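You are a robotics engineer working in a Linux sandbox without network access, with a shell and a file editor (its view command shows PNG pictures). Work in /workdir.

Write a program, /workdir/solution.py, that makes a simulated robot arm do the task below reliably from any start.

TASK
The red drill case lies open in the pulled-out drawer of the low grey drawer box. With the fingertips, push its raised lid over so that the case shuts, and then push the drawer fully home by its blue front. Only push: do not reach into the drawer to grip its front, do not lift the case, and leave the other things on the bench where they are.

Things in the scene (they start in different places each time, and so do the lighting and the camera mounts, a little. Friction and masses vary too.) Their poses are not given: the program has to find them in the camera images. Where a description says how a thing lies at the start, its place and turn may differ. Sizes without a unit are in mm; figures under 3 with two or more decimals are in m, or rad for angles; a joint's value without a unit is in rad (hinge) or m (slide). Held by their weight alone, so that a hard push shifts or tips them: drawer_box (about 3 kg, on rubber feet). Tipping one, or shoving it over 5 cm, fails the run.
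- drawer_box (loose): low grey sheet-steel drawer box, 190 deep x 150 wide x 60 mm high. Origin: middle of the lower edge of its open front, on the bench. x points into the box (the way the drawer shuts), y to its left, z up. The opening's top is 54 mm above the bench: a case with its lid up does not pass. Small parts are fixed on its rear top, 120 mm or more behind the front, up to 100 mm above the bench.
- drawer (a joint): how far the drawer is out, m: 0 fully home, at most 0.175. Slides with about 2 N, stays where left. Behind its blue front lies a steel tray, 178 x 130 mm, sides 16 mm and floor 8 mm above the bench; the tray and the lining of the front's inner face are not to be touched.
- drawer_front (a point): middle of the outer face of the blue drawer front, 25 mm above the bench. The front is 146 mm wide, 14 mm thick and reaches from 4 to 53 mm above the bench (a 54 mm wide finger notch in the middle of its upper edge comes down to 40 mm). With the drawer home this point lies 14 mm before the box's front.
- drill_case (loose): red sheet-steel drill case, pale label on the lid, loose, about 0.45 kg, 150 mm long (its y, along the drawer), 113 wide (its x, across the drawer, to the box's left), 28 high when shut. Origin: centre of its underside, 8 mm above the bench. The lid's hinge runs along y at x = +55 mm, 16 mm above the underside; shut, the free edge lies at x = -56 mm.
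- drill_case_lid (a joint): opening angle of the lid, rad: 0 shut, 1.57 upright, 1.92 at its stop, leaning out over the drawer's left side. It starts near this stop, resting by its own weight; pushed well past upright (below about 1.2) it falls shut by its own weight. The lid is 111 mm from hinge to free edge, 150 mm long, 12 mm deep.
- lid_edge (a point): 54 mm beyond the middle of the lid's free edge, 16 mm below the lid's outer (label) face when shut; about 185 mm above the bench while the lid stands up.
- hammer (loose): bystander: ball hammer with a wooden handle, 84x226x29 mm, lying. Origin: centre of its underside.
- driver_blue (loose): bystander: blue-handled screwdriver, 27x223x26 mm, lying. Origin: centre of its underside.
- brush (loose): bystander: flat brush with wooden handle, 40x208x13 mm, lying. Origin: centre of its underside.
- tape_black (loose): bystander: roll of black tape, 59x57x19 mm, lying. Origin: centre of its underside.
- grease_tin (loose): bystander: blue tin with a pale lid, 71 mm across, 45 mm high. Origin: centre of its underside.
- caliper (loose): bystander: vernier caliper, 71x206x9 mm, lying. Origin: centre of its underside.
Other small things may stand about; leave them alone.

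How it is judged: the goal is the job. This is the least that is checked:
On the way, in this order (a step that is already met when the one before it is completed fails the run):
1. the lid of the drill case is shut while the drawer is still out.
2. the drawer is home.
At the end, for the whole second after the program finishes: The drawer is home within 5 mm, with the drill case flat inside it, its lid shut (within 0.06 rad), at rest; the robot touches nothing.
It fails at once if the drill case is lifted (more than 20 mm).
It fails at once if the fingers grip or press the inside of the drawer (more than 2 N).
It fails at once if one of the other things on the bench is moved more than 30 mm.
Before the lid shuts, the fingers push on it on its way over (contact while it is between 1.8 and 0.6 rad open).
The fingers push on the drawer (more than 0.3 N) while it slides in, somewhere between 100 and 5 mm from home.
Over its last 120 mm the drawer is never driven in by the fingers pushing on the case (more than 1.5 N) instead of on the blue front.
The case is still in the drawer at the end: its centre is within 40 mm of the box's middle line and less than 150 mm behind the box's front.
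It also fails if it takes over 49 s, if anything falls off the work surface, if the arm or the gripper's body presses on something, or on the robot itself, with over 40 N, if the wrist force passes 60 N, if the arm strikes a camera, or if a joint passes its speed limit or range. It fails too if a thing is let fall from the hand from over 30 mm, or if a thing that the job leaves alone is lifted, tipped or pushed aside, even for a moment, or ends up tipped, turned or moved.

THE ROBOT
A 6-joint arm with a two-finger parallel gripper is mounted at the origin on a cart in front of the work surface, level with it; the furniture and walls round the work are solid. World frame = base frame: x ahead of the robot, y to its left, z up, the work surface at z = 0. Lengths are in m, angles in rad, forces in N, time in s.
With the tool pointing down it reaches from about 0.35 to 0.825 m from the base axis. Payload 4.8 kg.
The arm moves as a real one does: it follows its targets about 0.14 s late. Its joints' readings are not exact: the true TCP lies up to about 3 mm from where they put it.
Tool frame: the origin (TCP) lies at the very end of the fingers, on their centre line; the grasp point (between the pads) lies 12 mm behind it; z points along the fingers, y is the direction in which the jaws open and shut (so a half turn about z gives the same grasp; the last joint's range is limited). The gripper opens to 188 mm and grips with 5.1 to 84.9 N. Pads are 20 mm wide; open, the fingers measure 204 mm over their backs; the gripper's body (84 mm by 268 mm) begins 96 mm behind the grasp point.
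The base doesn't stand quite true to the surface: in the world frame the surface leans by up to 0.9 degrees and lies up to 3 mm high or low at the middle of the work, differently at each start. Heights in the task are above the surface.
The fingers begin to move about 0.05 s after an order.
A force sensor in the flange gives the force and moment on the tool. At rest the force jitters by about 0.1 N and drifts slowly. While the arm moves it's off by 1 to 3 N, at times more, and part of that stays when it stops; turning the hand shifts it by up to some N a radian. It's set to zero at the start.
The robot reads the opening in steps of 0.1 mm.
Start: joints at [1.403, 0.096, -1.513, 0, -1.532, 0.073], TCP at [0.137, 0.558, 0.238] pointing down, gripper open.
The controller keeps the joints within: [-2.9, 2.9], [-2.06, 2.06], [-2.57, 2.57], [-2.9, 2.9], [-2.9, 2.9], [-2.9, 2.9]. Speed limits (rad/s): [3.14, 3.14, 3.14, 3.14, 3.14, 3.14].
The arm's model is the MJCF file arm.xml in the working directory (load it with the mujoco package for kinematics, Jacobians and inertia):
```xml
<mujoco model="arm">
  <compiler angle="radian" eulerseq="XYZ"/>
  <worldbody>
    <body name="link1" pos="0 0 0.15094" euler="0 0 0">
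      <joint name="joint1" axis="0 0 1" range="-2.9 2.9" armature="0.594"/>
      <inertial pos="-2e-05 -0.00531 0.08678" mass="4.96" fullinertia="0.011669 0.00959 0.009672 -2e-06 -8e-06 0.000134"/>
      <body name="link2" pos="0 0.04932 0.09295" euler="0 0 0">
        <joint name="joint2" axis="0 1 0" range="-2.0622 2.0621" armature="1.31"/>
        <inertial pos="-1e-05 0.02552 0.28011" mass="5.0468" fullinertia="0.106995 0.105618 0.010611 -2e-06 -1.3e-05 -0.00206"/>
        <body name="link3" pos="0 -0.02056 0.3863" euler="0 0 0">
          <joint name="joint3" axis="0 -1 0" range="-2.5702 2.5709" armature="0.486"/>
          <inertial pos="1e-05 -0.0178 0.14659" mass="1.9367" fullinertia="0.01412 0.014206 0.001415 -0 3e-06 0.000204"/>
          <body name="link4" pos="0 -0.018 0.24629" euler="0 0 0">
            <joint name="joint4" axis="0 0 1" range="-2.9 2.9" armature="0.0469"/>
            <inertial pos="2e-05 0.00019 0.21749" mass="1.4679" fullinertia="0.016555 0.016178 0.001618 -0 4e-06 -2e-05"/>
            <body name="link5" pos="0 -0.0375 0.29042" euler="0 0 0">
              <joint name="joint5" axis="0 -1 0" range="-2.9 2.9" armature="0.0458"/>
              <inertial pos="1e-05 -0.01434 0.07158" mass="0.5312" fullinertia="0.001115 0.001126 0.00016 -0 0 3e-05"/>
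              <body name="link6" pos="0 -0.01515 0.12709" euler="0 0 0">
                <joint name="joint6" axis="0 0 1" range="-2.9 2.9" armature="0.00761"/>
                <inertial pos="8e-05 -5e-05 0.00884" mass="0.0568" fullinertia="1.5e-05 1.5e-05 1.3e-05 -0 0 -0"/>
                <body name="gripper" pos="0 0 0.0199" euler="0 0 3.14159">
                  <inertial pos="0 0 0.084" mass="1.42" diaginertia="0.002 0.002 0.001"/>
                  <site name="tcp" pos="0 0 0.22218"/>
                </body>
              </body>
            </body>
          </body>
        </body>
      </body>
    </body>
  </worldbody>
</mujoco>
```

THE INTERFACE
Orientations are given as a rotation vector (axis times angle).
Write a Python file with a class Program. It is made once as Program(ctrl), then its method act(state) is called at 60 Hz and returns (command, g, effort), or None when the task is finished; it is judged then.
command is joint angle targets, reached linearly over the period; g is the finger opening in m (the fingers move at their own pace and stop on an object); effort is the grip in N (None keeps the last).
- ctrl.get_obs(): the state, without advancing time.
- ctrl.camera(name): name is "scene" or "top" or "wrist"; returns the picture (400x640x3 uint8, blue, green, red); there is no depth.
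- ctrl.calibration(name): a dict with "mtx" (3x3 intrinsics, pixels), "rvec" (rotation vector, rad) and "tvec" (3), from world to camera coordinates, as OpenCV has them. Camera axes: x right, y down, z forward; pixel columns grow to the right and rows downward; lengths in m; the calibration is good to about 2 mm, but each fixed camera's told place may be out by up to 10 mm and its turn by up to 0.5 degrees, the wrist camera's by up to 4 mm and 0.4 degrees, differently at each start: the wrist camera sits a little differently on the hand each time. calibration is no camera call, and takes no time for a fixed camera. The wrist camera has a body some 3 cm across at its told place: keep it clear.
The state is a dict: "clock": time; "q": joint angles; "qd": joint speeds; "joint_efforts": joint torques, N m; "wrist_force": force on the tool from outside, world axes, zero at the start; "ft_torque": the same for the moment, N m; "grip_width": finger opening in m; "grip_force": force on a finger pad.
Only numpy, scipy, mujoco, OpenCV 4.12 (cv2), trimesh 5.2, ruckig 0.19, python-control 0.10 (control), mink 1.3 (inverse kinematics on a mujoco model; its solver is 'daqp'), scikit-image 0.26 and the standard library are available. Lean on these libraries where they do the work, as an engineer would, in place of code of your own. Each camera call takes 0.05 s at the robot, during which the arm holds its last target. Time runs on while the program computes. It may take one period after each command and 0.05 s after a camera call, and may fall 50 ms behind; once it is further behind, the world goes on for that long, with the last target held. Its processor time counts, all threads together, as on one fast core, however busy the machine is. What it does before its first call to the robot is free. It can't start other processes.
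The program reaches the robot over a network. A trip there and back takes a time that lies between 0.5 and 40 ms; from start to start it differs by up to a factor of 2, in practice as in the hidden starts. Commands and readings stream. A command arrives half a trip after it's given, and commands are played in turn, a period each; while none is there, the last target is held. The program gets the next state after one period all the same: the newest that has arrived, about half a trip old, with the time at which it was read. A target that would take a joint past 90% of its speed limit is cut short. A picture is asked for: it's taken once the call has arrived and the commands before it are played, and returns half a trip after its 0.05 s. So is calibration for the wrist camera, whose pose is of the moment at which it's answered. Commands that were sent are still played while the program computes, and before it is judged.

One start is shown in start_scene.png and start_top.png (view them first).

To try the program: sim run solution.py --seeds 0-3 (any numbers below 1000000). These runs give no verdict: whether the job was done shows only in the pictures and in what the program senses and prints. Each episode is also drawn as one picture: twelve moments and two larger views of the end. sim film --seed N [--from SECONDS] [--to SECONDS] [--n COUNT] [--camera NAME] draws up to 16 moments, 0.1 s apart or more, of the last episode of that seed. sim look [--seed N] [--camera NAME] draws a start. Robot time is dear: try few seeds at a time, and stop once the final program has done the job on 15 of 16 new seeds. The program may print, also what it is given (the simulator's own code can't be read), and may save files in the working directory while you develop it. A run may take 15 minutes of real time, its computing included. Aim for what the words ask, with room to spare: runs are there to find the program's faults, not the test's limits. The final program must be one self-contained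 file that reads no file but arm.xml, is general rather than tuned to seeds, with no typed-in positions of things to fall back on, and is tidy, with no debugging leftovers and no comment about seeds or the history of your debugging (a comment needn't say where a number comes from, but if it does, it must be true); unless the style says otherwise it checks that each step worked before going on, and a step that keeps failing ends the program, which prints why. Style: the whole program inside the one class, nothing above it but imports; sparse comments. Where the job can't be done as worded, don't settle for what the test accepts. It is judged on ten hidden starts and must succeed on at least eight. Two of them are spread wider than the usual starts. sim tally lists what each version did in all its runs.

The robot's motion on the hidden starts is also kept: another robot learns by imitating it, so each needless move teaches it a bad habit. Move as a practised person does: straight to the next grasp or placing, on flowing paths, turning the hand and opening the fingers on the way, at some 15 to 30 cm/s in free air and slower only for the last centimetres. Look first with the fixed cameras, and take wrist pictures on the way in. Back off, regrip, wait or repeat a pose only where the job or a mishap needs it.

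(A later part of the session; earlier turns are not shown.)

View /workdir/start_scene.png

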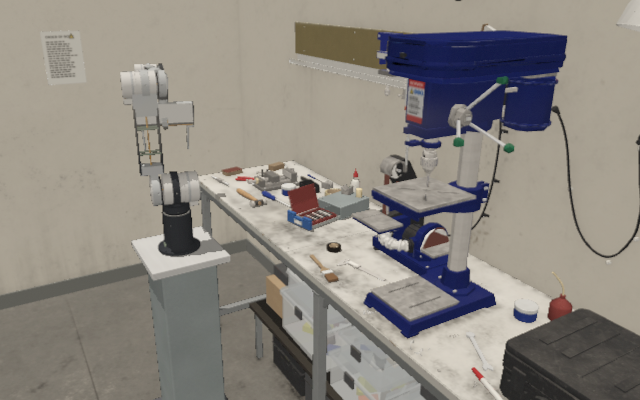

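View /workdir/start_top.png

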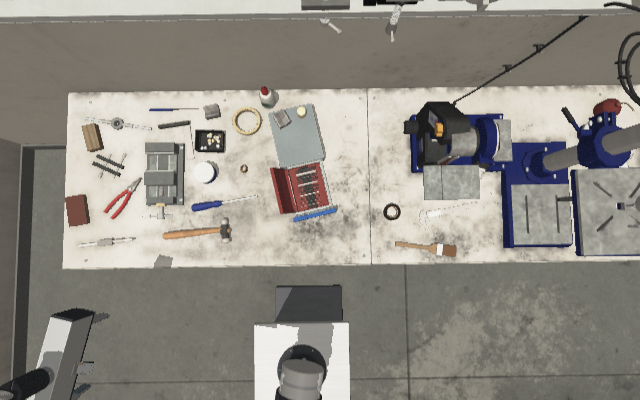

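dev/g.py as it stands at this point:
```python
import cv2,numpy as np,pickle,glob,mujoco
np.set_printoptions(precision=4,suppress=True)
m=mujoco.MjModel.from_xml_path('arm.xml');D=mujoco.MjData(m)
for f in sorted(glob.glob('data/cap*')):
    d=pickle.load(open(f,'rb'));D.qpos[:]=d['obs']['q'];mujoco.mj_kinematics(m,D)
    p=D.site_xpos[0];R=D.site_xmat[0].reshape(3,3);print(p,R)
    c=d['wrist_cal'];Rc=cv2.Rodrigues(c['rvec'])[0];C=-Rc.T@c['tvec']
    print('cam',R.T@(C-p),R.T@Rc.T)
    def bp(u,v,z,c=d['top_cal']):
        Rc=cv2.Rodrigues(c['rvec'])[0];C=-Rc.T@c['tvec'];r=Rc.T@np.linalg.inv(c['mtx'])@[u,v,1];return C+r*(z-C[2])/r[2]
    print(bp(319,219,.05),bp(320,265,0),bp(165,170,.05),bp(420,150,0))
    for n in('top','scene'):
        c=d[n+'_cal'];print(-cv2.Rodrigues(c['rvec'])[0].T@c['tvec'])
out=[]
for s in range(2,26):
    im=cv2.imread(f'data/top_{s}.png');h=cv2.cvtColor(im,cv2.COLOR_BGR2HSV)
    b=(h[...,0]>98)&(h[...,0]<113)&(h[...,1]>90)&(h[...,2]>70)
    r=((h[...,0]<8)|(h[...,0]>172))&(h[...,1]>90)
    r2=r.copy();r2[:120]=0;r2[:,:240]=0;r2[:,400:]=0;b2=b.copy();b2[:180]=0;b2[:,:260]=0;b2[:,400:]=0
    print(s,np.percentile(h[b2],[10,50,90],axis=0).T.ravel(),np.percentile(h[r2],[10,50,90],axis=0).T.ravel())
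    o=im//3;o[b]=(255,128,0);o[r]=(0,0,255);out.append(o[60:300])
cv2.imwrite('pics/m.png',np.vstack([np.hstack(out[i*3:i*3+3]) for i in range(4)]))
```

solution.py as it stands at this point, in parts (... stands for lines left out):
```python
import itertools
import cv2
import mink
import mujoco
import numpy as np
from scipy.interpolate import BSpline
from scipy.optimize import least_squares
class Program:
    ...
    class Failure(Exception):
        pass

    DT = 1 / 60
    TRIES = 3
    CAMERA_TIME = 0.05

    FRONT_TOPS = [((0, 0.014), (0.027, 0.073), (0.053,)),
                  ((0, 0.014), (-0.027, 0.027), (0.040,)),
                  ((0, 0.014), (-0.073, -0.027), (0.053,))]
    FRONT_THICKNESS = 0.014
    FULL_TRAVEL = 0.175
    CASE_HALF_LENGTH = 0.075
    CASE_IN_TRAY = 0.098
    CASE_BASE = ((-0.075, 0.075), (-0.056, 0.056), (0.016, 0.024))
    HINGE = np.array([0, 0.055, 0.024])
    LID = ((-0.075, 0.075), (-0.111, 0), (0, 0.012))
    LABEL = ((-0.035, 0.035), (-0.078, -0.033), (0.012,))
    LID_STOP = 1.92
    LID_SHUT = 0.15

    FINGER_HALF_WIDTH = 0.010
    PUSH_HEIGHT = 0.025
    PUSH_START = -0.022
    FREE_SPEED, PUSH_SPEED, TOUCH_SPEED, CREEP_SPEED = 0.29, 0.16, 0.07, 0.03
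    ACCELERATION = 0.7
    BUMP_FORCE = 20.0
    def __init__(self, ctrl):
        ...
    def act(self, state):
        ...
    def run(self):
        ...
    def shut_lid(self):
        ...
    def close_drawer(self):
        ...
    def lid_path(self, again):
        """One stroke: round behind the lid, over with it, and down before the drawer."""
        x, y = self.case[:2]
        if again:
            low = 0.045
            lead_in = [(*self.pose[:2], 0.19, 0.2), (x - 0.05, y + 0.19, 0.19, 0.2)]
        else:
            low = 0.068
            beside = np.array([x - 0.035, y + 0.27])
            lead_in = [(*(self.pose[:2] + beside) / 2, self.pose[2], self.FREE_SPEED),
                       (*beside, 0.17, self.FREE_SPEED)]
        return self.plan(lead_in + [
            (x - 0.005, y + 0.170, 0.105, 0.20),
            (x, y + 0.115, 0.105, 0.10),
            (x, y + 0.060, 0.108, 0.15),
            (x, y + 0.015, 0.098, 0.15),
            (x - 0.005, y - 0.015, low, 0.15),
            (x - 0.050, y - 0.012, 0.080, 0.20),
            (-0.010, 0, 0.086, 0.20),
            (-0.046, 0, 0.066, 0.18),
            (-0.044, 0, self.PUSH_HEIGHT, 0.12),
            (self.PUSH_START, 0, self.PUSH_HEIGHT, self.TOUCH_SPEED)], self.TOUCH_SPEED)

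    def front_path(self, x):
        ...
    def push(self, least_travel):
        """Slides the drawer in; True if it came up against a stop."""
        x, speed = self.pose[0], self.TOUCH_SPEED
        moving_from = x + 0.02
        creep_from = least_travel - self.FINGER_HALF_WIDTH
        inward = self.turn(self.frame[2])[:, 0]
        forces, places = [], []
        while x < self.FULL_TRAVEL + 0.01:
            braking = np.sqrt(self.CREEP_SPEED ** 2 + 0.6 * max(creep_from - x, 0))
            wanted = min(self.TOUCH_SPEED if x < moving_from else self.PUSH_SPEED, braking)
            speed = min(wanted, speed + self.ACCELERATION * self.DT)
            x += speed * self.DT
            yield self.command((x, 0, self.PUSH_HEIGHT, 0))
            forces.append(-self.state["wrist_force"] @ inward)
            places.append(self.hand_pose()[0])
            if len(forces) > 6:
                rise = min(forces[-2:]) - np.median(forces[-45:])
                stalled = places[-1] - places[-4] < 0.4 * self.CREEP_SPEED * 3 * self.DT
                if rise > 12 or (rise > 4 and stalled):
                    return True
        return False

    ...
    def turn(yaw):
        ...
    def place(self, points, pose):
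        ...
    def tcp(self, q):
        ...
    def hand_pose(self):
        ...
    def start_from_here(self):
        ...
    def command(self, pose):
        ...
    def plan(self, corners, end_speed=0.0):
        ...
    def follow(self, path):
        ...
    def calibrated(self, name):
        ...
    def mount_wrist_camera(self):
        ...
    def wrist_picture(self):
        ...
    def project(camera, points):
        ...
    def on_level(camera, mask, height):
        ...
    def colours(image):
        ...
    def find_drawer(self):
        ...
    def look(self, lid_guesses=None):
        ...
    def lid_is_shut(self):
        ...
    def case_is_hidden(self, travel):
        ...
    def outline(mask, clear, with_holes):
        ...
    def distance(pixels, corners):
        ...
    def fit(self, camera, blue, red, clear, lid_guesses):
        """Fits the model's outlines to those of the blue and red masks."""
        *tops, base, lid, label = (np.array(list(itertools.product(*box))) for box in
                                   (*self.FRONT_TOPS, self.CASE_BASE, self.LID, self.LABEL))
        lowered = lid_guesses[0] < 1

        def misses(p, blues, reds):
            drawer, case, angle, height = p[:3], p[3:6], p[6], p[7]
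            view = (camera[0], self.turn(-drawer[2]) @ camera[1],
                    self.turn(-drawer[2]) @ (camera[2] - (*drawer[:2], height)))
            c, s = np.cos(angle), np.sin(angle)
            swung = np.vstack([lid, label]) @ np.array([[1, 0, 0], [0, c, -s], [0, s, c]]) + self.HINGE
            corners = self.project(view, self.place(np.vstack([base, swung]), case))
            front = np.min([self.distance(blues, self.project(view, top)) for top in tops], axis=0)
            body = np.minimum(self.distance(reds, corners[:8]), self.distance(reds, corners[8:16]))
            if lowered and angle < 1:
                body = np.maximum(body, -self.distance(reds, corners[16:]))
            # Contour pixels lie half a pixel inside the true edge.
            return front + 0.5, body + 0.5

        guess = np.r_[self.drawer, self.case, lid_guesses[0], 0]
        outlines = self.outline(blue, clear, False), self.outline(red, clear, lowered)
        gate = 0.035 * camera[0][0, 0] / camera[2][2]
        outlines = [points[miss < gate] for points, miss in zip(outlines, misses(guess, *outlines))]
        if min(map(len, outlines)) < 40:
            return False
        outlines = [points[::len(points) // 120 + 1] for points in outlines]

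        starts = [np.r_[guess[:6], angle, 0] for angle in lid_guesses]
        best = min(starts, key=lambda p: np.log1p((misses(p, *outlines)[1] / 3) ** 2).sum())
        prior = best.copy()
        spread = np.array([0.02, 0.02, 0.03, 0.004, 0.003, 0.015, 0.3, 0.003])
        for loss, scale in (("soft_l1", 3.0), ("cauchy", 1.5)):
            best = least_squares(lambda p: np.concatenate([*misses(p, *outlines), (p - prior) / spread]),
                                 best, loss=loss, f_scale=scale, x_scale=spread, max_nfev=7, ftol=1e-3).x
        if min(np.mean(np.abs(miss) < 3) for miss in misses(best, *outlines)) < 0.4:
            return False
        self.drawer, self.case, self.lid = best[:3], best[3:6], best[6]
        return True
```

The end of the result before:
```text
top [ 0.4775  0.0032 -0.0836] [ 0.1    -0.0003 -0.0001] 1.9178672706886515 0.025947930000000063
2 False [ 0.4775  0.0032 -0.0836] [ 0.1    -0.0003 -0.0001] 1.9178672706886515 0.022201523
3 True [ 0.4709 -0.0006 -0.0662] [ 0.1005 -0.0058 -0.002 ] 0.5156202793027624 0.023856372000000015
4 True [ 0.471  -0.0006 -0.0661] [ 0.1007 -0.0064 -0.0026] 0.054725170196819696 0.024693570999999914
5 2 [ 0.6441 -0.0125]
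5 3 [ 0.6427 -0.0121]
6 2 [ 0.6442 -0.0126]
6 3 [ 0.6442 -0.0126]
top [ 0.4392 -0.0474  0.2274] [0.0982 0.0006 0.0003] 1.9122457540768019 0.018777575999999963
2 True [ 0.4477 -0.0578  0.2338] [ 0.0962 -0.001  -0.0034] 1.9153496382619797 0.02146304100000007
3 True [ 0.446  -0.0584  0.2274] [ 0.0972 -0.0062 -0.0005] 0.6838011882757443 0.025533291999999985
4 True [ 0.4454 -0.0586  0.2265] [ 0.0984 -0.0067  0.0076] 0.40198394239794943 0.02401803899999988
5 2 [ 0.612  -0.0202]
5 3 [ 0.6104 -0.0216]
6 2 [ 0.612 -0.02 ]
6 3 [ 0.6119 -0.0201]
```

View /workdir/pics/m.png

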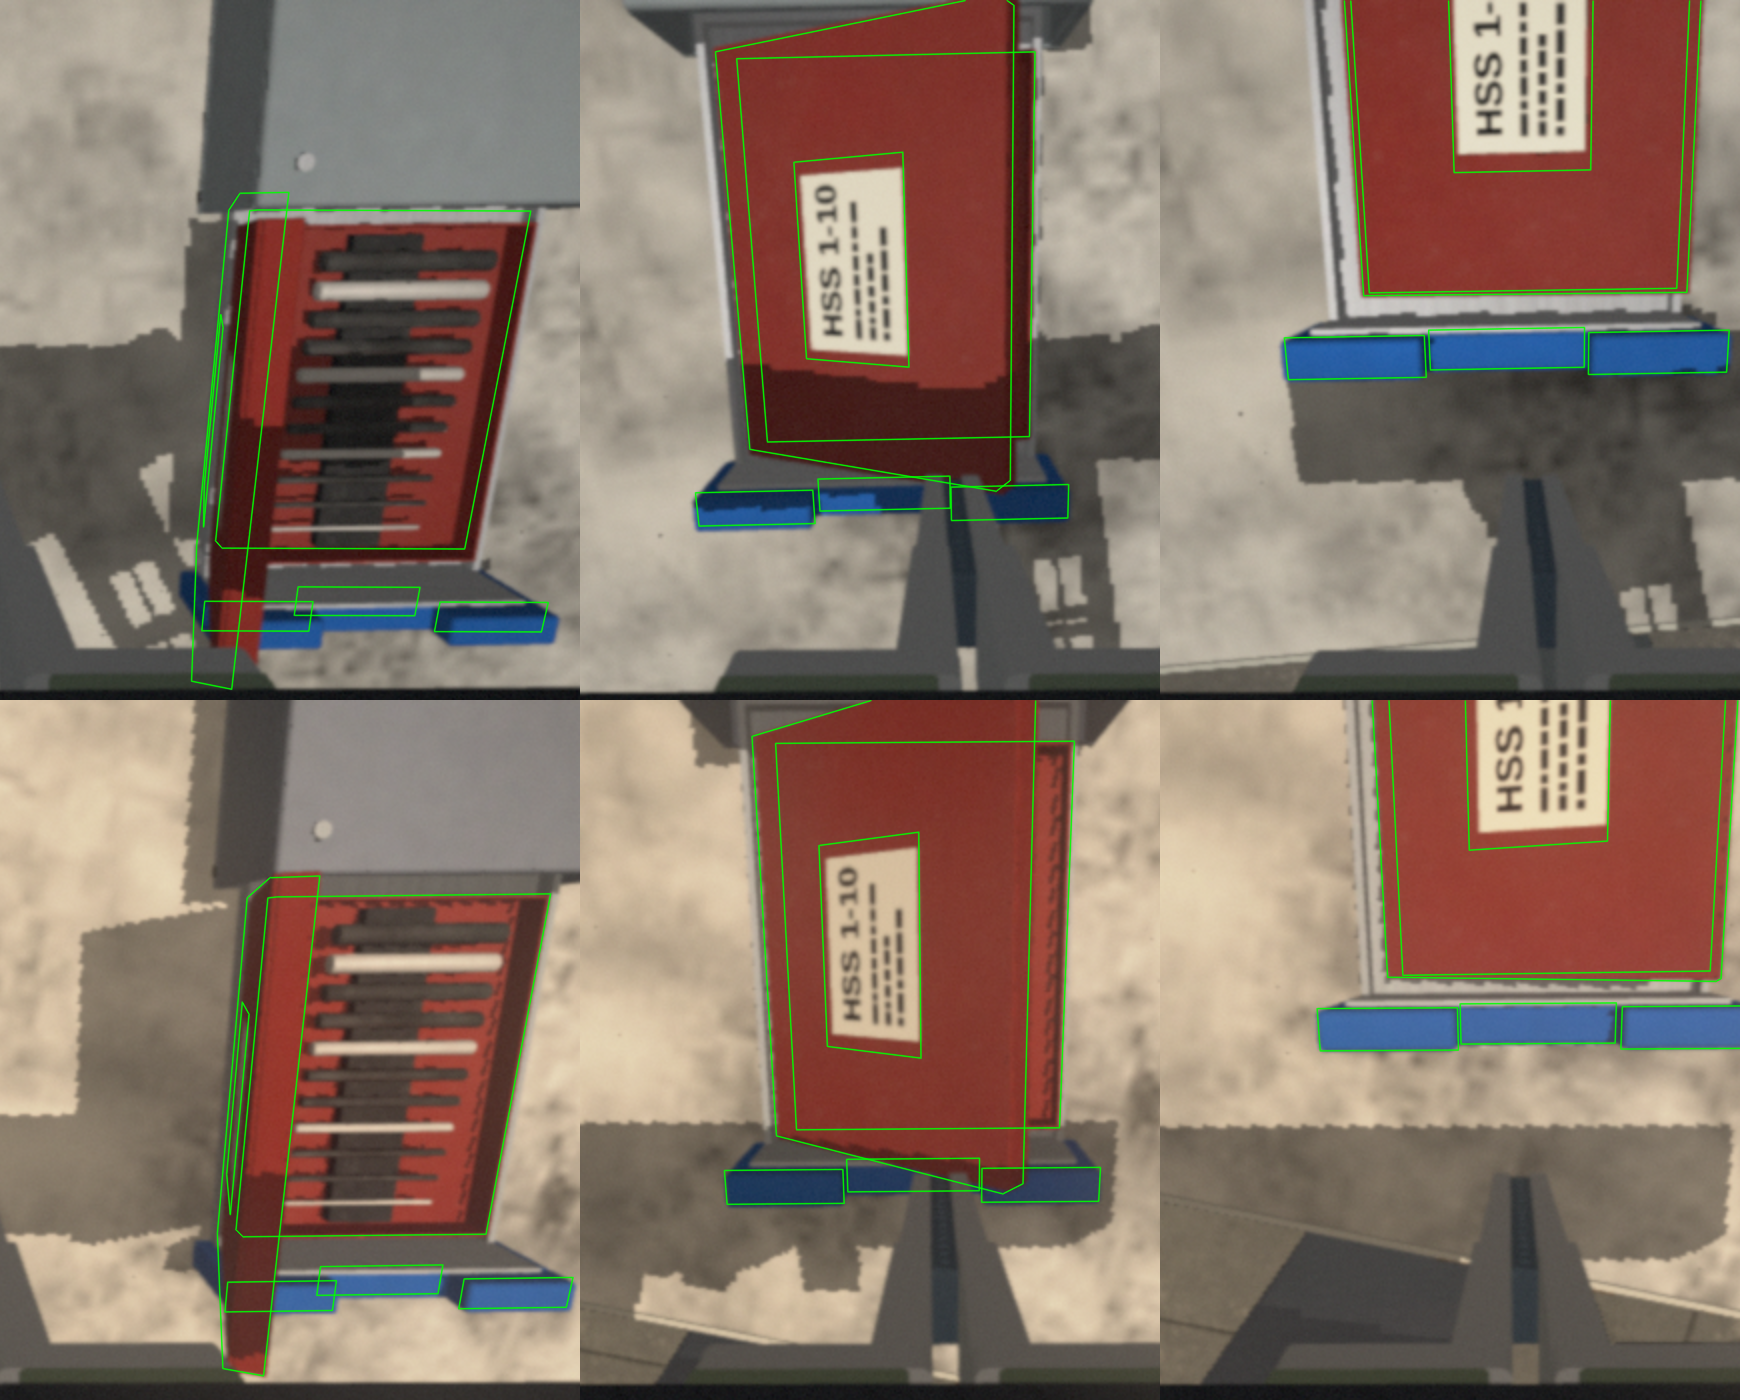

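```bash
cd /workdir; python - <<'E'
s=open('solution.py').read()
s=s.replace('''    FRONT_TOPS = [((0, 0.014), (0.027, 0.073), (0.053,)),
                  ((0, 0.014), (-0.027, 0.027), (0.040,)),
                  ((0, 0.014), (-0.073, -0.027), (0.053,))]
''','''    # Shapes are boxes given by their x, y and z bounds. From above, the front shows
    # blue on its top faces and its ends; a grey lining covers its inner face.
    FRONT = [((0, 0.014), (0.027, 0.073), (0.053,)),
             ((0, 0.014), (-0.027, 0.027), (0.040,)),
             ((0, 0.014), (-0.073, -0.027), (0.053,)),
             ((0, 0.014), (0.069, 0.073), (0.004, 0.053)),
             ((0, 0.014), (-0.073, -0.069), (0.004, 0.053))]
''')
s=s.replace("FRONT_TOPS","FRONT").replace("*tops, base","*front_parts, base")
s=s.replace("front = np.min([self.distance(blues, self.project(view, top)) for top in tops], axis=0)","front = np.min([self.distance(blues, self.project(view, part)) for part in front_parts], axis=0)")
s=s.replace("((-0.035, 0.035), (-0.078, -0.033), (0.012,))","((-0.030, 0.030), (-0.076, -0.034), (0.012,))")
s=s.replace('''        outlines = self.outline(blue, clear, False), self.outline(red, clear, lowered)
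''','''        near_red, near_blue = (cv2.dilate(mask, np.ones((5, 5))) for mask in (red, blue))
        outlines = self.outline(blue, clear & ~near_red, False), self.outline(red, clear & ~near_blue, lowered)
''')
s=s.replace("(x, y + 0.115, 0.105, 0.10)","(x, y + 0.115, 0.105, 0.08)").replace("0.108, 0.15)","0.108, 0.10)").replace("0.098, 0.15)","0.098, 0.11)").replace("low, 0.15)","low, 0.13)")
open('solution.py','w').write(s)
E
sed -i 's/FRONT_TOPS/FRONT/' dev/off.py; OMP_NUM_THREADS=1 OPENBLAS_NUM_THREADS=1 python dev/off.py
```

View /workdir/pics/m.png

```text
top [ 0.4775  0.0032 -0.0836] [ 0.1    -0.0003 -0.0001] 1.9178672706421125 0.028054939999999973
2 True [ 0.4687 -0.0026 -0.0756] [0.1028 0.0002 0.004 ] 1.9058545070645962 0.03063591600000004
3 True [ 0.4704 -0.0006 -0.0683] [ 0.1011 -0.0056  0.0021] 0.48420302090121126 0.03658240199999996
4 True [ 0.4708 -0.0006 -0.0668] [ 0.1009 -0.0063 -0.0018] 0.05647981623328575 0.029655969000000004
5 2 [ 0.6441 -0.0125]
5 3 [ 0.6427 -0.0121]
6 2 [ 0.6442 -0.0126]
6 3 [ 0.6442 -0.0126]
top [ 0.4392 -0.0473  0.227 ] [0.0981 0.0006 0.0005] 1.9119814249558937 0.023871101999999977
2 True [ 0.4463 -0.0554  0.2413] [ 0.097  -0.0045 -0.0095] 1.9128563142092239 0.024619281999999965
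3 True [ 0.4458 -0.0585  0.2307] [ 0.0976 -0.0064 -0.0024] 0.6580210209026477 0.030729645999999944
4 True [ 0.4453 -0.0585  0.2257] [ 0.0981 -0.006   0.0048] 0.30869764521952 0.02158388499999997
5 2 [ 0.612  -0.0202]
5 3 [ 0.6104 -0.0216]
6 2 [ 0.612 -0.02 ]
6 3 [ 0.6119 -0.0201]
```

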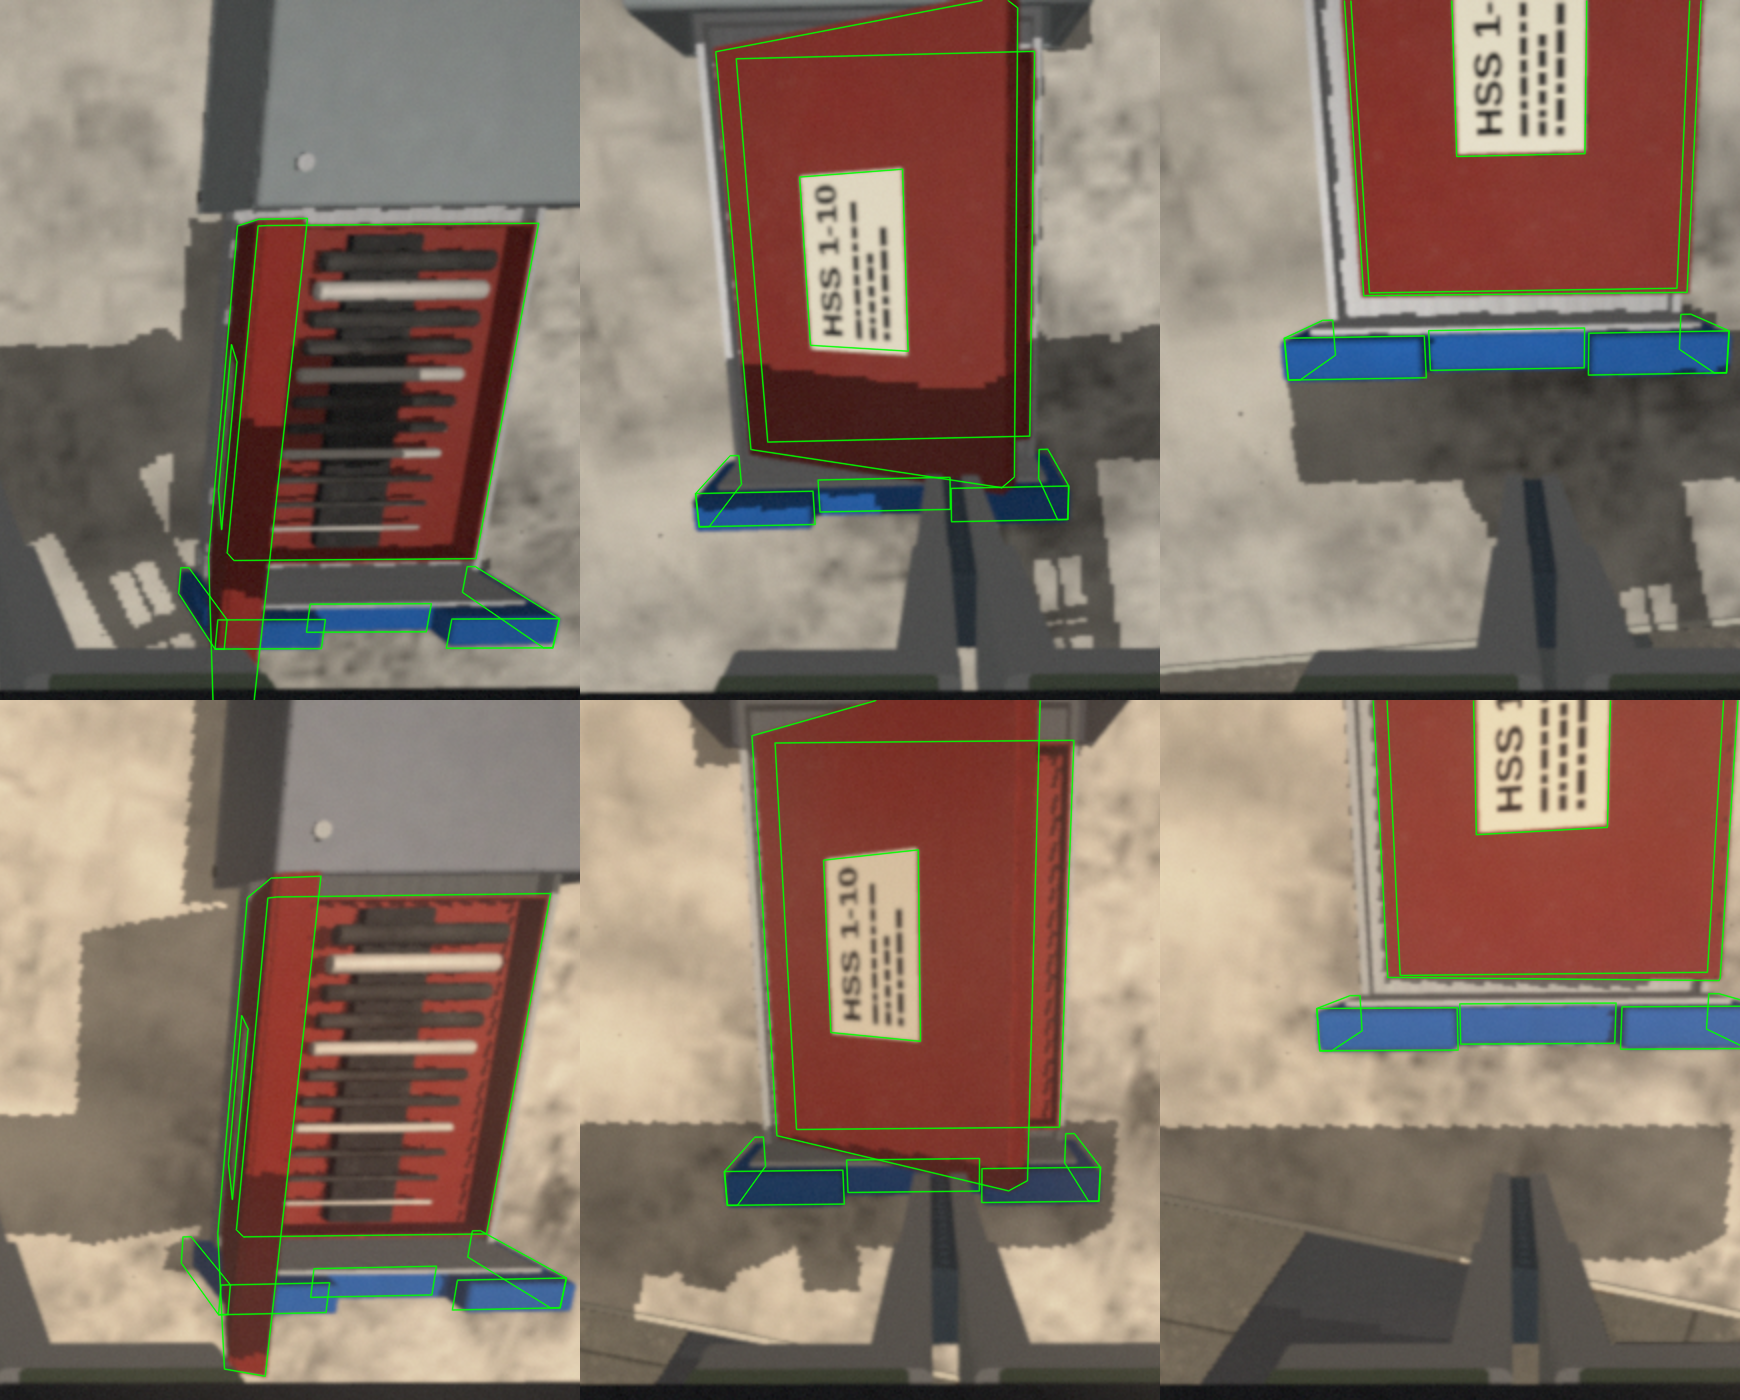

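```bash
cd /workdir; sed -i 's/LID_SHUT = 0.15/LID_SHUT = 0.2/' solution.py; cat > dev/tail.py <<'E'

import pickle, os, time
Base = Program
class Program(Base):
    def __init__(s, ctrl):
        np.set_printoptions(precision=4, suppress=True, linewidth=150)
        s.log = dict(t=[], fits=[], pics=[]); super().__init__(ctrl)
    def wrist_picture(s):
        r = super().wrist_picture(); s.log['pics'].append(r); return r
    def fit(s, *a):
        t = time.process_time(); r = super().fit(*a)
        print('fit %.2f' % s.state['clock'], r, s.drawer, s.case, '%.2f cpu %.3f' % (s.lid, time.process_time() - t))
        s.log['fits'].append((s.drawer, s.case, s.lid)); return r
    def push(s, least):
        r = yield from super().push(least)
        print('push %.2f' % s.state['clock'], r, 'least %.4f travel %.4f' % (least, s.hand_pose()[0] + .01)); return r
    def act(s, st):
        r = super().act(st)
        if r is None: pickle.dump(s.log, open('data/log_%d_%d.pkl' % (time.time(), os.getpid()), 'wb'))
        else: s.log['t'].append(np.r_[st['clock'], s.hand_pose(), s.pose, st['wrist_force'] @ s.turn(s.frame[2]), s.tcp(st['q'])[0]])
        return r
E
cat solution.py dev/tail.py > dev/logged.py; sim run dev/logged.py --seeds 1-4
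```

```text
seed 1: ran (9.32 s)
  peaks (forces smoothed over 0.04 s; joint_speed as a share of its limit): {'wrist_N': 13.65, 'joint_speed': 0.18}
  printed:
    fit 0.00 True [ 0.4392 -0.0473  0.227 ] [0.0981 0.0006 0.0005] 1.91 cpu 0.016
    fit 2.46 True [ 0.446  -0.055   0.2217] [ 0.0975 -0.0019  0.0043] 1.94 cpu 0.019
    fit 4.91 True [ 0.4446 -0.059   0.2262] [ 0.0974 -0.0055 -0.0026] -0.02 cpu 0.028
    push 7.30 True least 0.1584 travel 0.1668
    Done: the lid is shut and the drawer is home.
seed 2: ran (9.74 s)
  peaks (forces smoothed over 0.04 s; joint_speed as a share of its limit): {'wrist_N': 12.71, 'joint_speed': 0.17}
  printed:
    fit 0.00 True [ 0.5094 -0.0125 -0.0288] [0.1072 0.0005 0.0056] 1.94 cpu 0.015
    fit 2.76 True [ 0.4965 -0.0199 -0.0476] [0.1082 0.0041 0.0195] 1.91 cpu 0.025
    fit 5.26 True [ 0.4993 -0.0164 -0.0344] [ 0.1038 -0.0059  0.0031] -0.00 cpu 0.032
    push 7.72 True least 0.1648 travel 0.1748
    Done: the lid is shut and the drawer is home.
seed 3: ran (9.58 s)
  peaks (forces smoothed over 0.04 s; joint_speed as a share of its limit): {'wrist_N': 14.28, 'joint_speed': 0.19}
  printed:
    fit 0.00 True [ 0.4379 -0.1326  0.045 ] [ 0.095  -0.0001  0.0041] 1.93 cpu 0.019
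    fit 2.77 True [ 0.4405 -0.1248  0.0406] [ 0.0936 -0.0006  0.0042] 1.92 cpu 0.024
    fit 5.22 True [ 0.4375 -0.1234  0.0451] [ 0.0951 -0.0069 -0.0038] 0.00 cpu 0.041
    push 7.57 True least 0.1561 travel 0.1633
    Done: the lid is shut and the drawer is home.
seed 4: ran (9.57 s)
  peaks (forces smoothed over 0.04 s; joint_speed as a share of its limit): {'wrist_N': 12.48, 'joint_speed': 0.18}
  printed:
    fit 0.00 True [ 0.513  -0.0699 -0.0078] [ 0.0956  0.0006 -0.0031] 1.92 cpu 0.018
    fit 2.84 True [ 0.5238 -0.0762 -0.0013] [0.0964 0.0003 0.    ] 1.93 cpu 0.039
    fit 5.29 True [ 0.5231 -0.0738  0.0086] [ 0.0957 -0.0055 -0.0111] -0.02 cpu 0.027
    push 7.55 True least 0.1567 travel 0.1616
    Done: the lid is shut and the drawer is home.
seed 1 drawn, picture: /workdir/pics/film_8_1.png
seed 2 drawn, picture: /workdir/pics/film_8_2.png
seed 3 drawn, picture: /workdir/pics/film_8_3.png
seed 4 drawn, picture: /workdir/pics/film_8_4.png
4 run
```

```bash
cd /workdir; cat > dev/plot.py <<'E'
import cv2,numpy as np,pickle,glob,sys
fs=sorted(glob.glob('data/log*'))[-int(sys.argv[1]):]
def panel(curves,xr,yr,title,W=620,H=330):
    im=np.full((H,W,3),255,np.uint8)
    P=lambda x,y:np.c_[(np.array(x)-xr[0])/(xr[1]-xr[0])*W,H-(np.array(y)-yr[0])/(yr[1]-yr[0])*H].astype('i4')
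    for y in np.linspace(*yr,7): cv2.polylines(im,[P(xr,[y,y])],0,(225,)*3);cv2.putText(im,'%.3g'%y,tuple(P([xr[0]],[y])[0]),0,.4,(0,0,0))
    for x in np.linspace(*xr,10): cv2.polylines(im,[P([x,x],yr)],0,(225,)*3);cv2.putText(im,'%.3g'%x,tuple(P([x],[yr[0]])[0]-[0,12]),0,.4,(0,0,0))
    for i,(x,y) in enumerate(curves): cv2.polylines(im,[P(x,y)],0,[(255,0,0),(0,150,0),(0,0,255),(200,0,200)][i%4],1,cv2.LINE_AA)
    cv2.putText(im,title,(250,15),0,.6,(0,0,0));return im
Ts=[np.array(pickle.load(open(f,'rb'))['t']) for f in fs]
sp=[(T[3:,0],np.linalg.norm(T[3:,12:15]-T[:-3,12:15],axis=1)/(T[3:,0]-T[:-3,0]+1e-9)) for T in Ts]
a=[panel(sp,(0,9),(0,.36),'speed'),panel([(T[:,1],T[:,3]) for T in Ts],(-.09,.18),(0,.15),'x-z'),panel([(T[:,2],T[:,3]) for T in Ts],(-.05,.22),(0,.15),'y-z')]
b=[panel([(T[:,0],T[:,9+k]) for T in Ts],(0,9),(-18,6) if k==0 else (-6,6),'F'+'xyz'[k]) for k in range(3)]
cv2.imwrite('pics/m.png',np.vstack([np.hstack(a),np.hstack(b)]))
E
python dev/plot.py 4; sim film --seed 2 --from 2.9 --to 5.2 --n 16 --camera wrist
```

View /workdir/pics/m.png

View /workdir/pics/film_8_2.png

```text
picture: /workdir/pics/part_1_2.png
```

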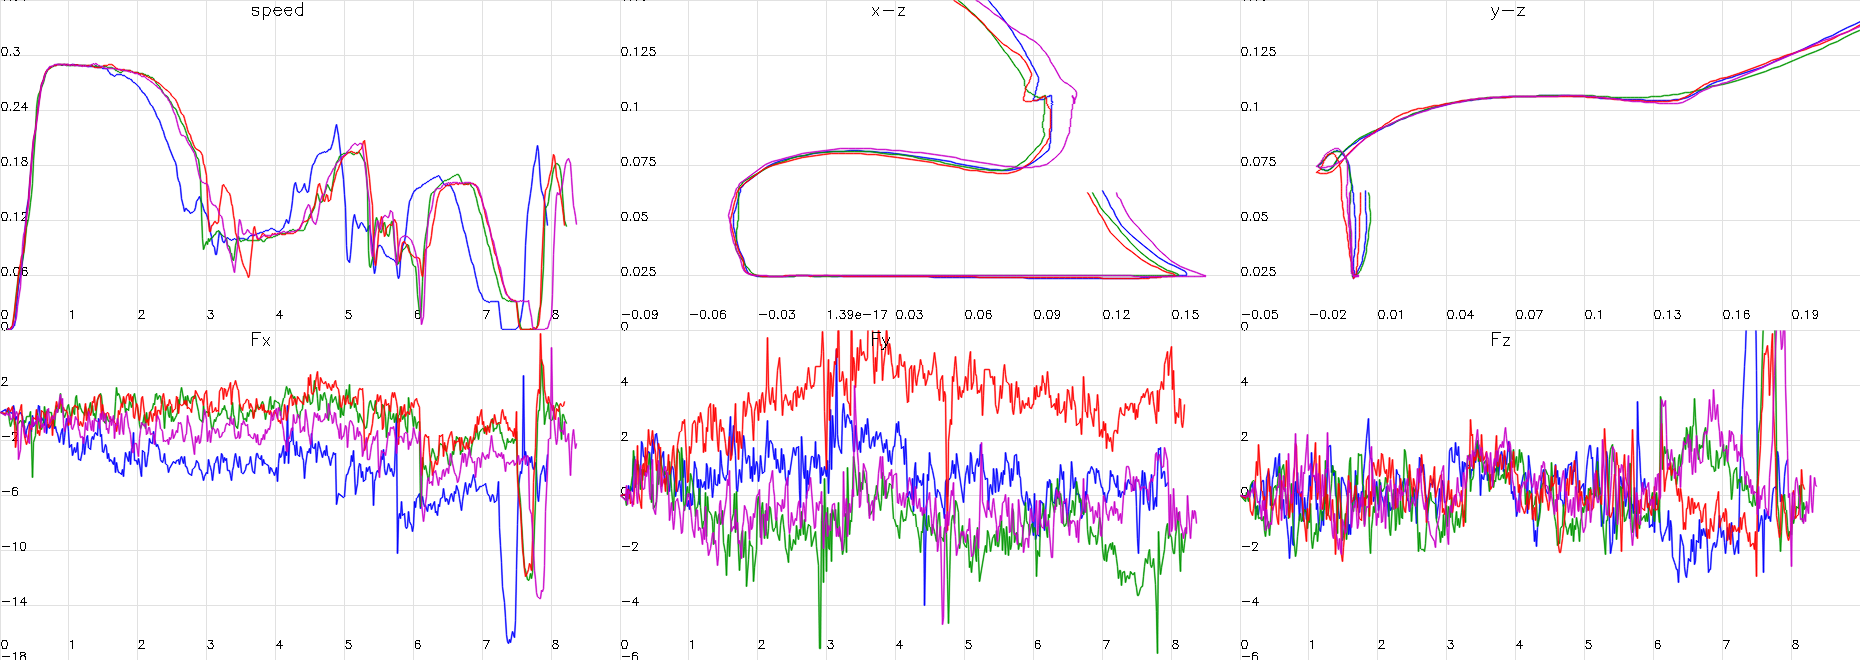

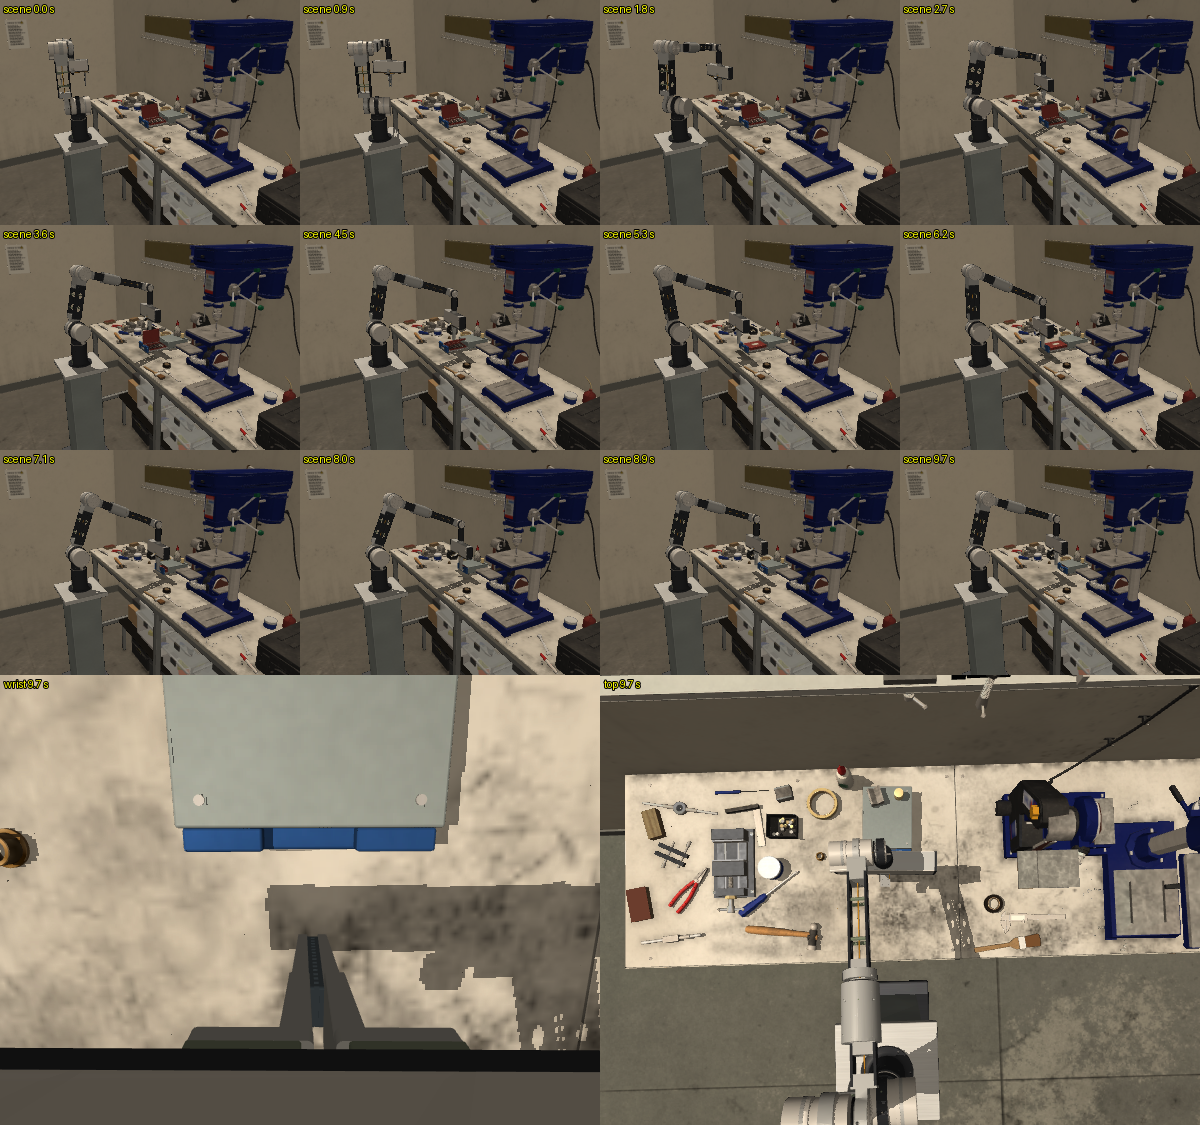

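View /workdir/pics/part_1_2.png

```bash
cd /workdir; python - <<'E'
s=open('solution.py').read()
s=s.replace("if rise > 12 or (rise > 4 and stalled):","if rise > 12 or (rise > 4 and stalled and x > creep_from):")
open('solution.py','w').write(s)
E
cat > dev/rob.py <<'E'
# offline stress test: top detection on the looked-at starts (also turned/shifted), wrist fits from poor guesses, IK over a wide spread
import sys;sys.path.insert(0,'.')
import cv2,numpy as np,pickle,glob
from solution import Program
np.set_printoptions(precision=4,suppress=True,linewidth=150)
cap=pickle.load(open(sorted(glob.glob('data/cap*'))[0],'rb'))
class C:
    def calibration(s,n): return cap[n+'_cal']
    def camera(s,n): return s.im
c=C();P=Program(c);rng=np.random.default_rng(0);D=[]
for s in range(2,26):
    im=cv2.imread(f'data/top_{s}.png');c.im=im;P.find_drawer();D.append(np.r_[P.drawer,P.case,P.lid])
    for k in range(4):
        c.im=np.clip(cv2.warpAffine(im,cv2.getRotationMatrix2D((310,190),rng.uniform(-25,25),1),(640,400))*rng.uniform(.55,1.25)*rng.uniform(.93,1.07,3),0,255).astype('u1')
        try: P.find_drawer(); assert abs(P.case[0]-D[-1][3])<.006,(P.case,D[-1])
        except Exception as e: print('fail',s,repr(e))
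D=np.array(D);print(D.min(0),D.max(0))
for f in sorted(glob.glob('data/log*')):
    d=pickle.load(open(f,'rb'));P.mount=(cap['wrist_cal']['mtx'],np.array([[0,-.9703,-.2421],[1,0,0],[0,-.2421,.9703]]),np.array([.0773,-.0062,-.202]))
    for i,(g,sp) in enumerate(((None,.02),([0,.3,.6,1,1.5,1.92],.005),([0,.3,.6,1,1.5,1.92],.018))):
        i=min(i,1);E=[];P.wrist_picture=lambda:d['pics'][i]
        for k in range(25):
            P.drawer=d['fits'][2][0]+rng.uniform(-1,1,3)*[sp,sp,.025];P.case=d['fits'][i][1].copy();P.lid=1.92
            ok=P.look(g);E.append(np.r_[ok,np.abs(P.drawer-d['fits'][2][0])*ok,abs(P.lid-(0 if i else 1.92))*ok])
        E=np.array(E);print(i,sp,E[:,0].mean(),E[:,1:].max(0))
for x in(.38,.58):
  for y in(-.22,.12):
    for a in(-.5,.5):
        P.drawer=np.array([x,y,a]);P.case=np.array([.098,0,0]);P.state=cap['obs'];P.start_from_here()
        path=np.vstack([P.lid_path(False),np.linspace([-.022,0,.025,0],[.175,0,.025,0],80)])
        Q=[];e=0
        for p in path: Q.append(P.command(p));e=max(e,np.linalg.norm(P.tcp(Q[-1])[0]-P.place(p[:3],P.frame)))
        Q=np.array(Q);print(x,y,a,'err %.4f'%e,np.abs(Q).max(0),'qd %.2f'%(np.abs(np.diff(Q,axis=0)).max()*60))
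E
OPENBLAS_NUM_THREADS=1 python dev/rob.py
```

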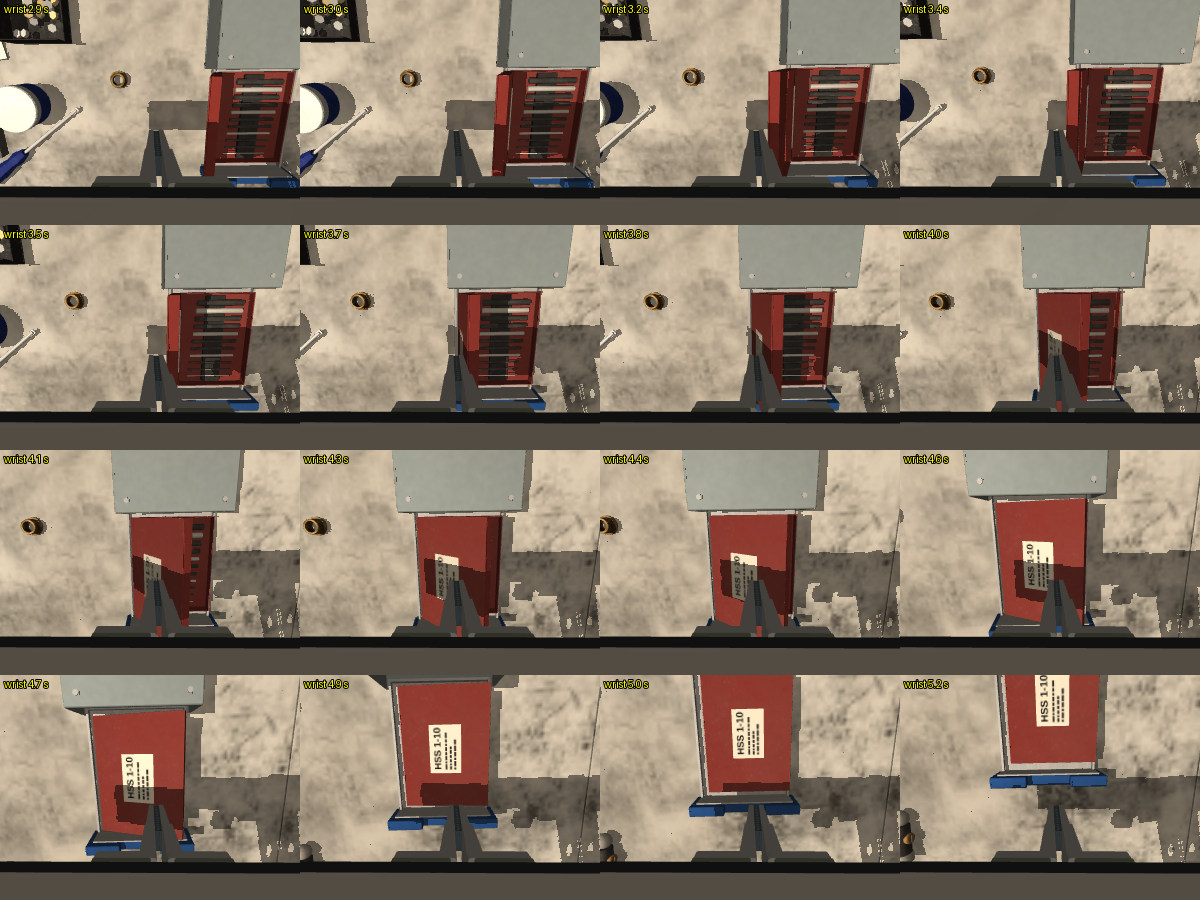

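```text
fail 6 Failure('found no blue drawer front with a red case behind it')
fail 21 Failure('found no blue drawer front with a red case behind it')
[ 0.3952 -0.1612 -0.2701  0.095  -0.0029 -0.0207  1.8794] [0.5138 0.0945 0.1746 0.1085 0.002  0.0028 2.0102]
0 0.02 1.0 [0.0045 0.0069 0.0157 0.0307]
1 0.005 1.0 [0.0005 0.0019 0.0038 0.0211]
1 0.018 0.84 [0.0034 0.0049 0.0246 0.2071]
0 0.02 1.0 [0.0047 0.0037 0.0173 0.0629]
1 0.005 1.0 [0.0028 0.0037 0.0023 0.1905]
1 0.018 0.6 [0.0028 0.0054 0.0043 0.1996]
0 0.02 1.0 [0.0029 0.0059 0.0185 0.1455]
1 0.005 1.0 [0.0005 0.0051 0.0107 0.0427]
1 0.018 0.72 [0.0139 0.0063 0.0719 0.2176]
0 0.02 1.0 [0.0178 0.0104 0.0844 1.1007]
1 0.005 1.0 [0.0013 0.0087 0.0235 0.969 ]
1 0.018 0.76 [0.0018 0.009  0.0157 1.3833]
0.38 -0.22 -0.5 err 0.0000 [1.4076 0.3199 2.231  0.     1.5269 0.453 ] qd 0.65
0.38 -0.22 0.5 err 0.0000 [1.4084 0.6306 2.2317 0.     1.585  1.011 ] qd 0.86
0.38 0.12 -0.5 err 0.0000 [1.4075 0.3626 2.2968 0.     1.5266 1.0105] qd 0.58
0.38 0.12 0.5 err 0.0000 [1.4083 0.4028 2.3266 0.     1.5265 0.4099] qd 0.59
0.58 -0.22 -0.5 err 0.0000 [1.4072 0.7775 1.7569 0.     1.5265 0.4519] qd 0.66
0.58 -0.22 0.5 err 0.0000 [1.4078 0.6447 1.9001 0.     1.5265 0.8461] qd 0.65
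0.58 0.12 -0.5 err 0.0000 [1.4071 0.7269 1.8077 0.     1.5473 0.8832] qd 0.56
0.58 0.12 0.5 err 0.0000 [1.4076 0.6855 1.8312 0.     1.5266 0.2424] qd 0.58
```

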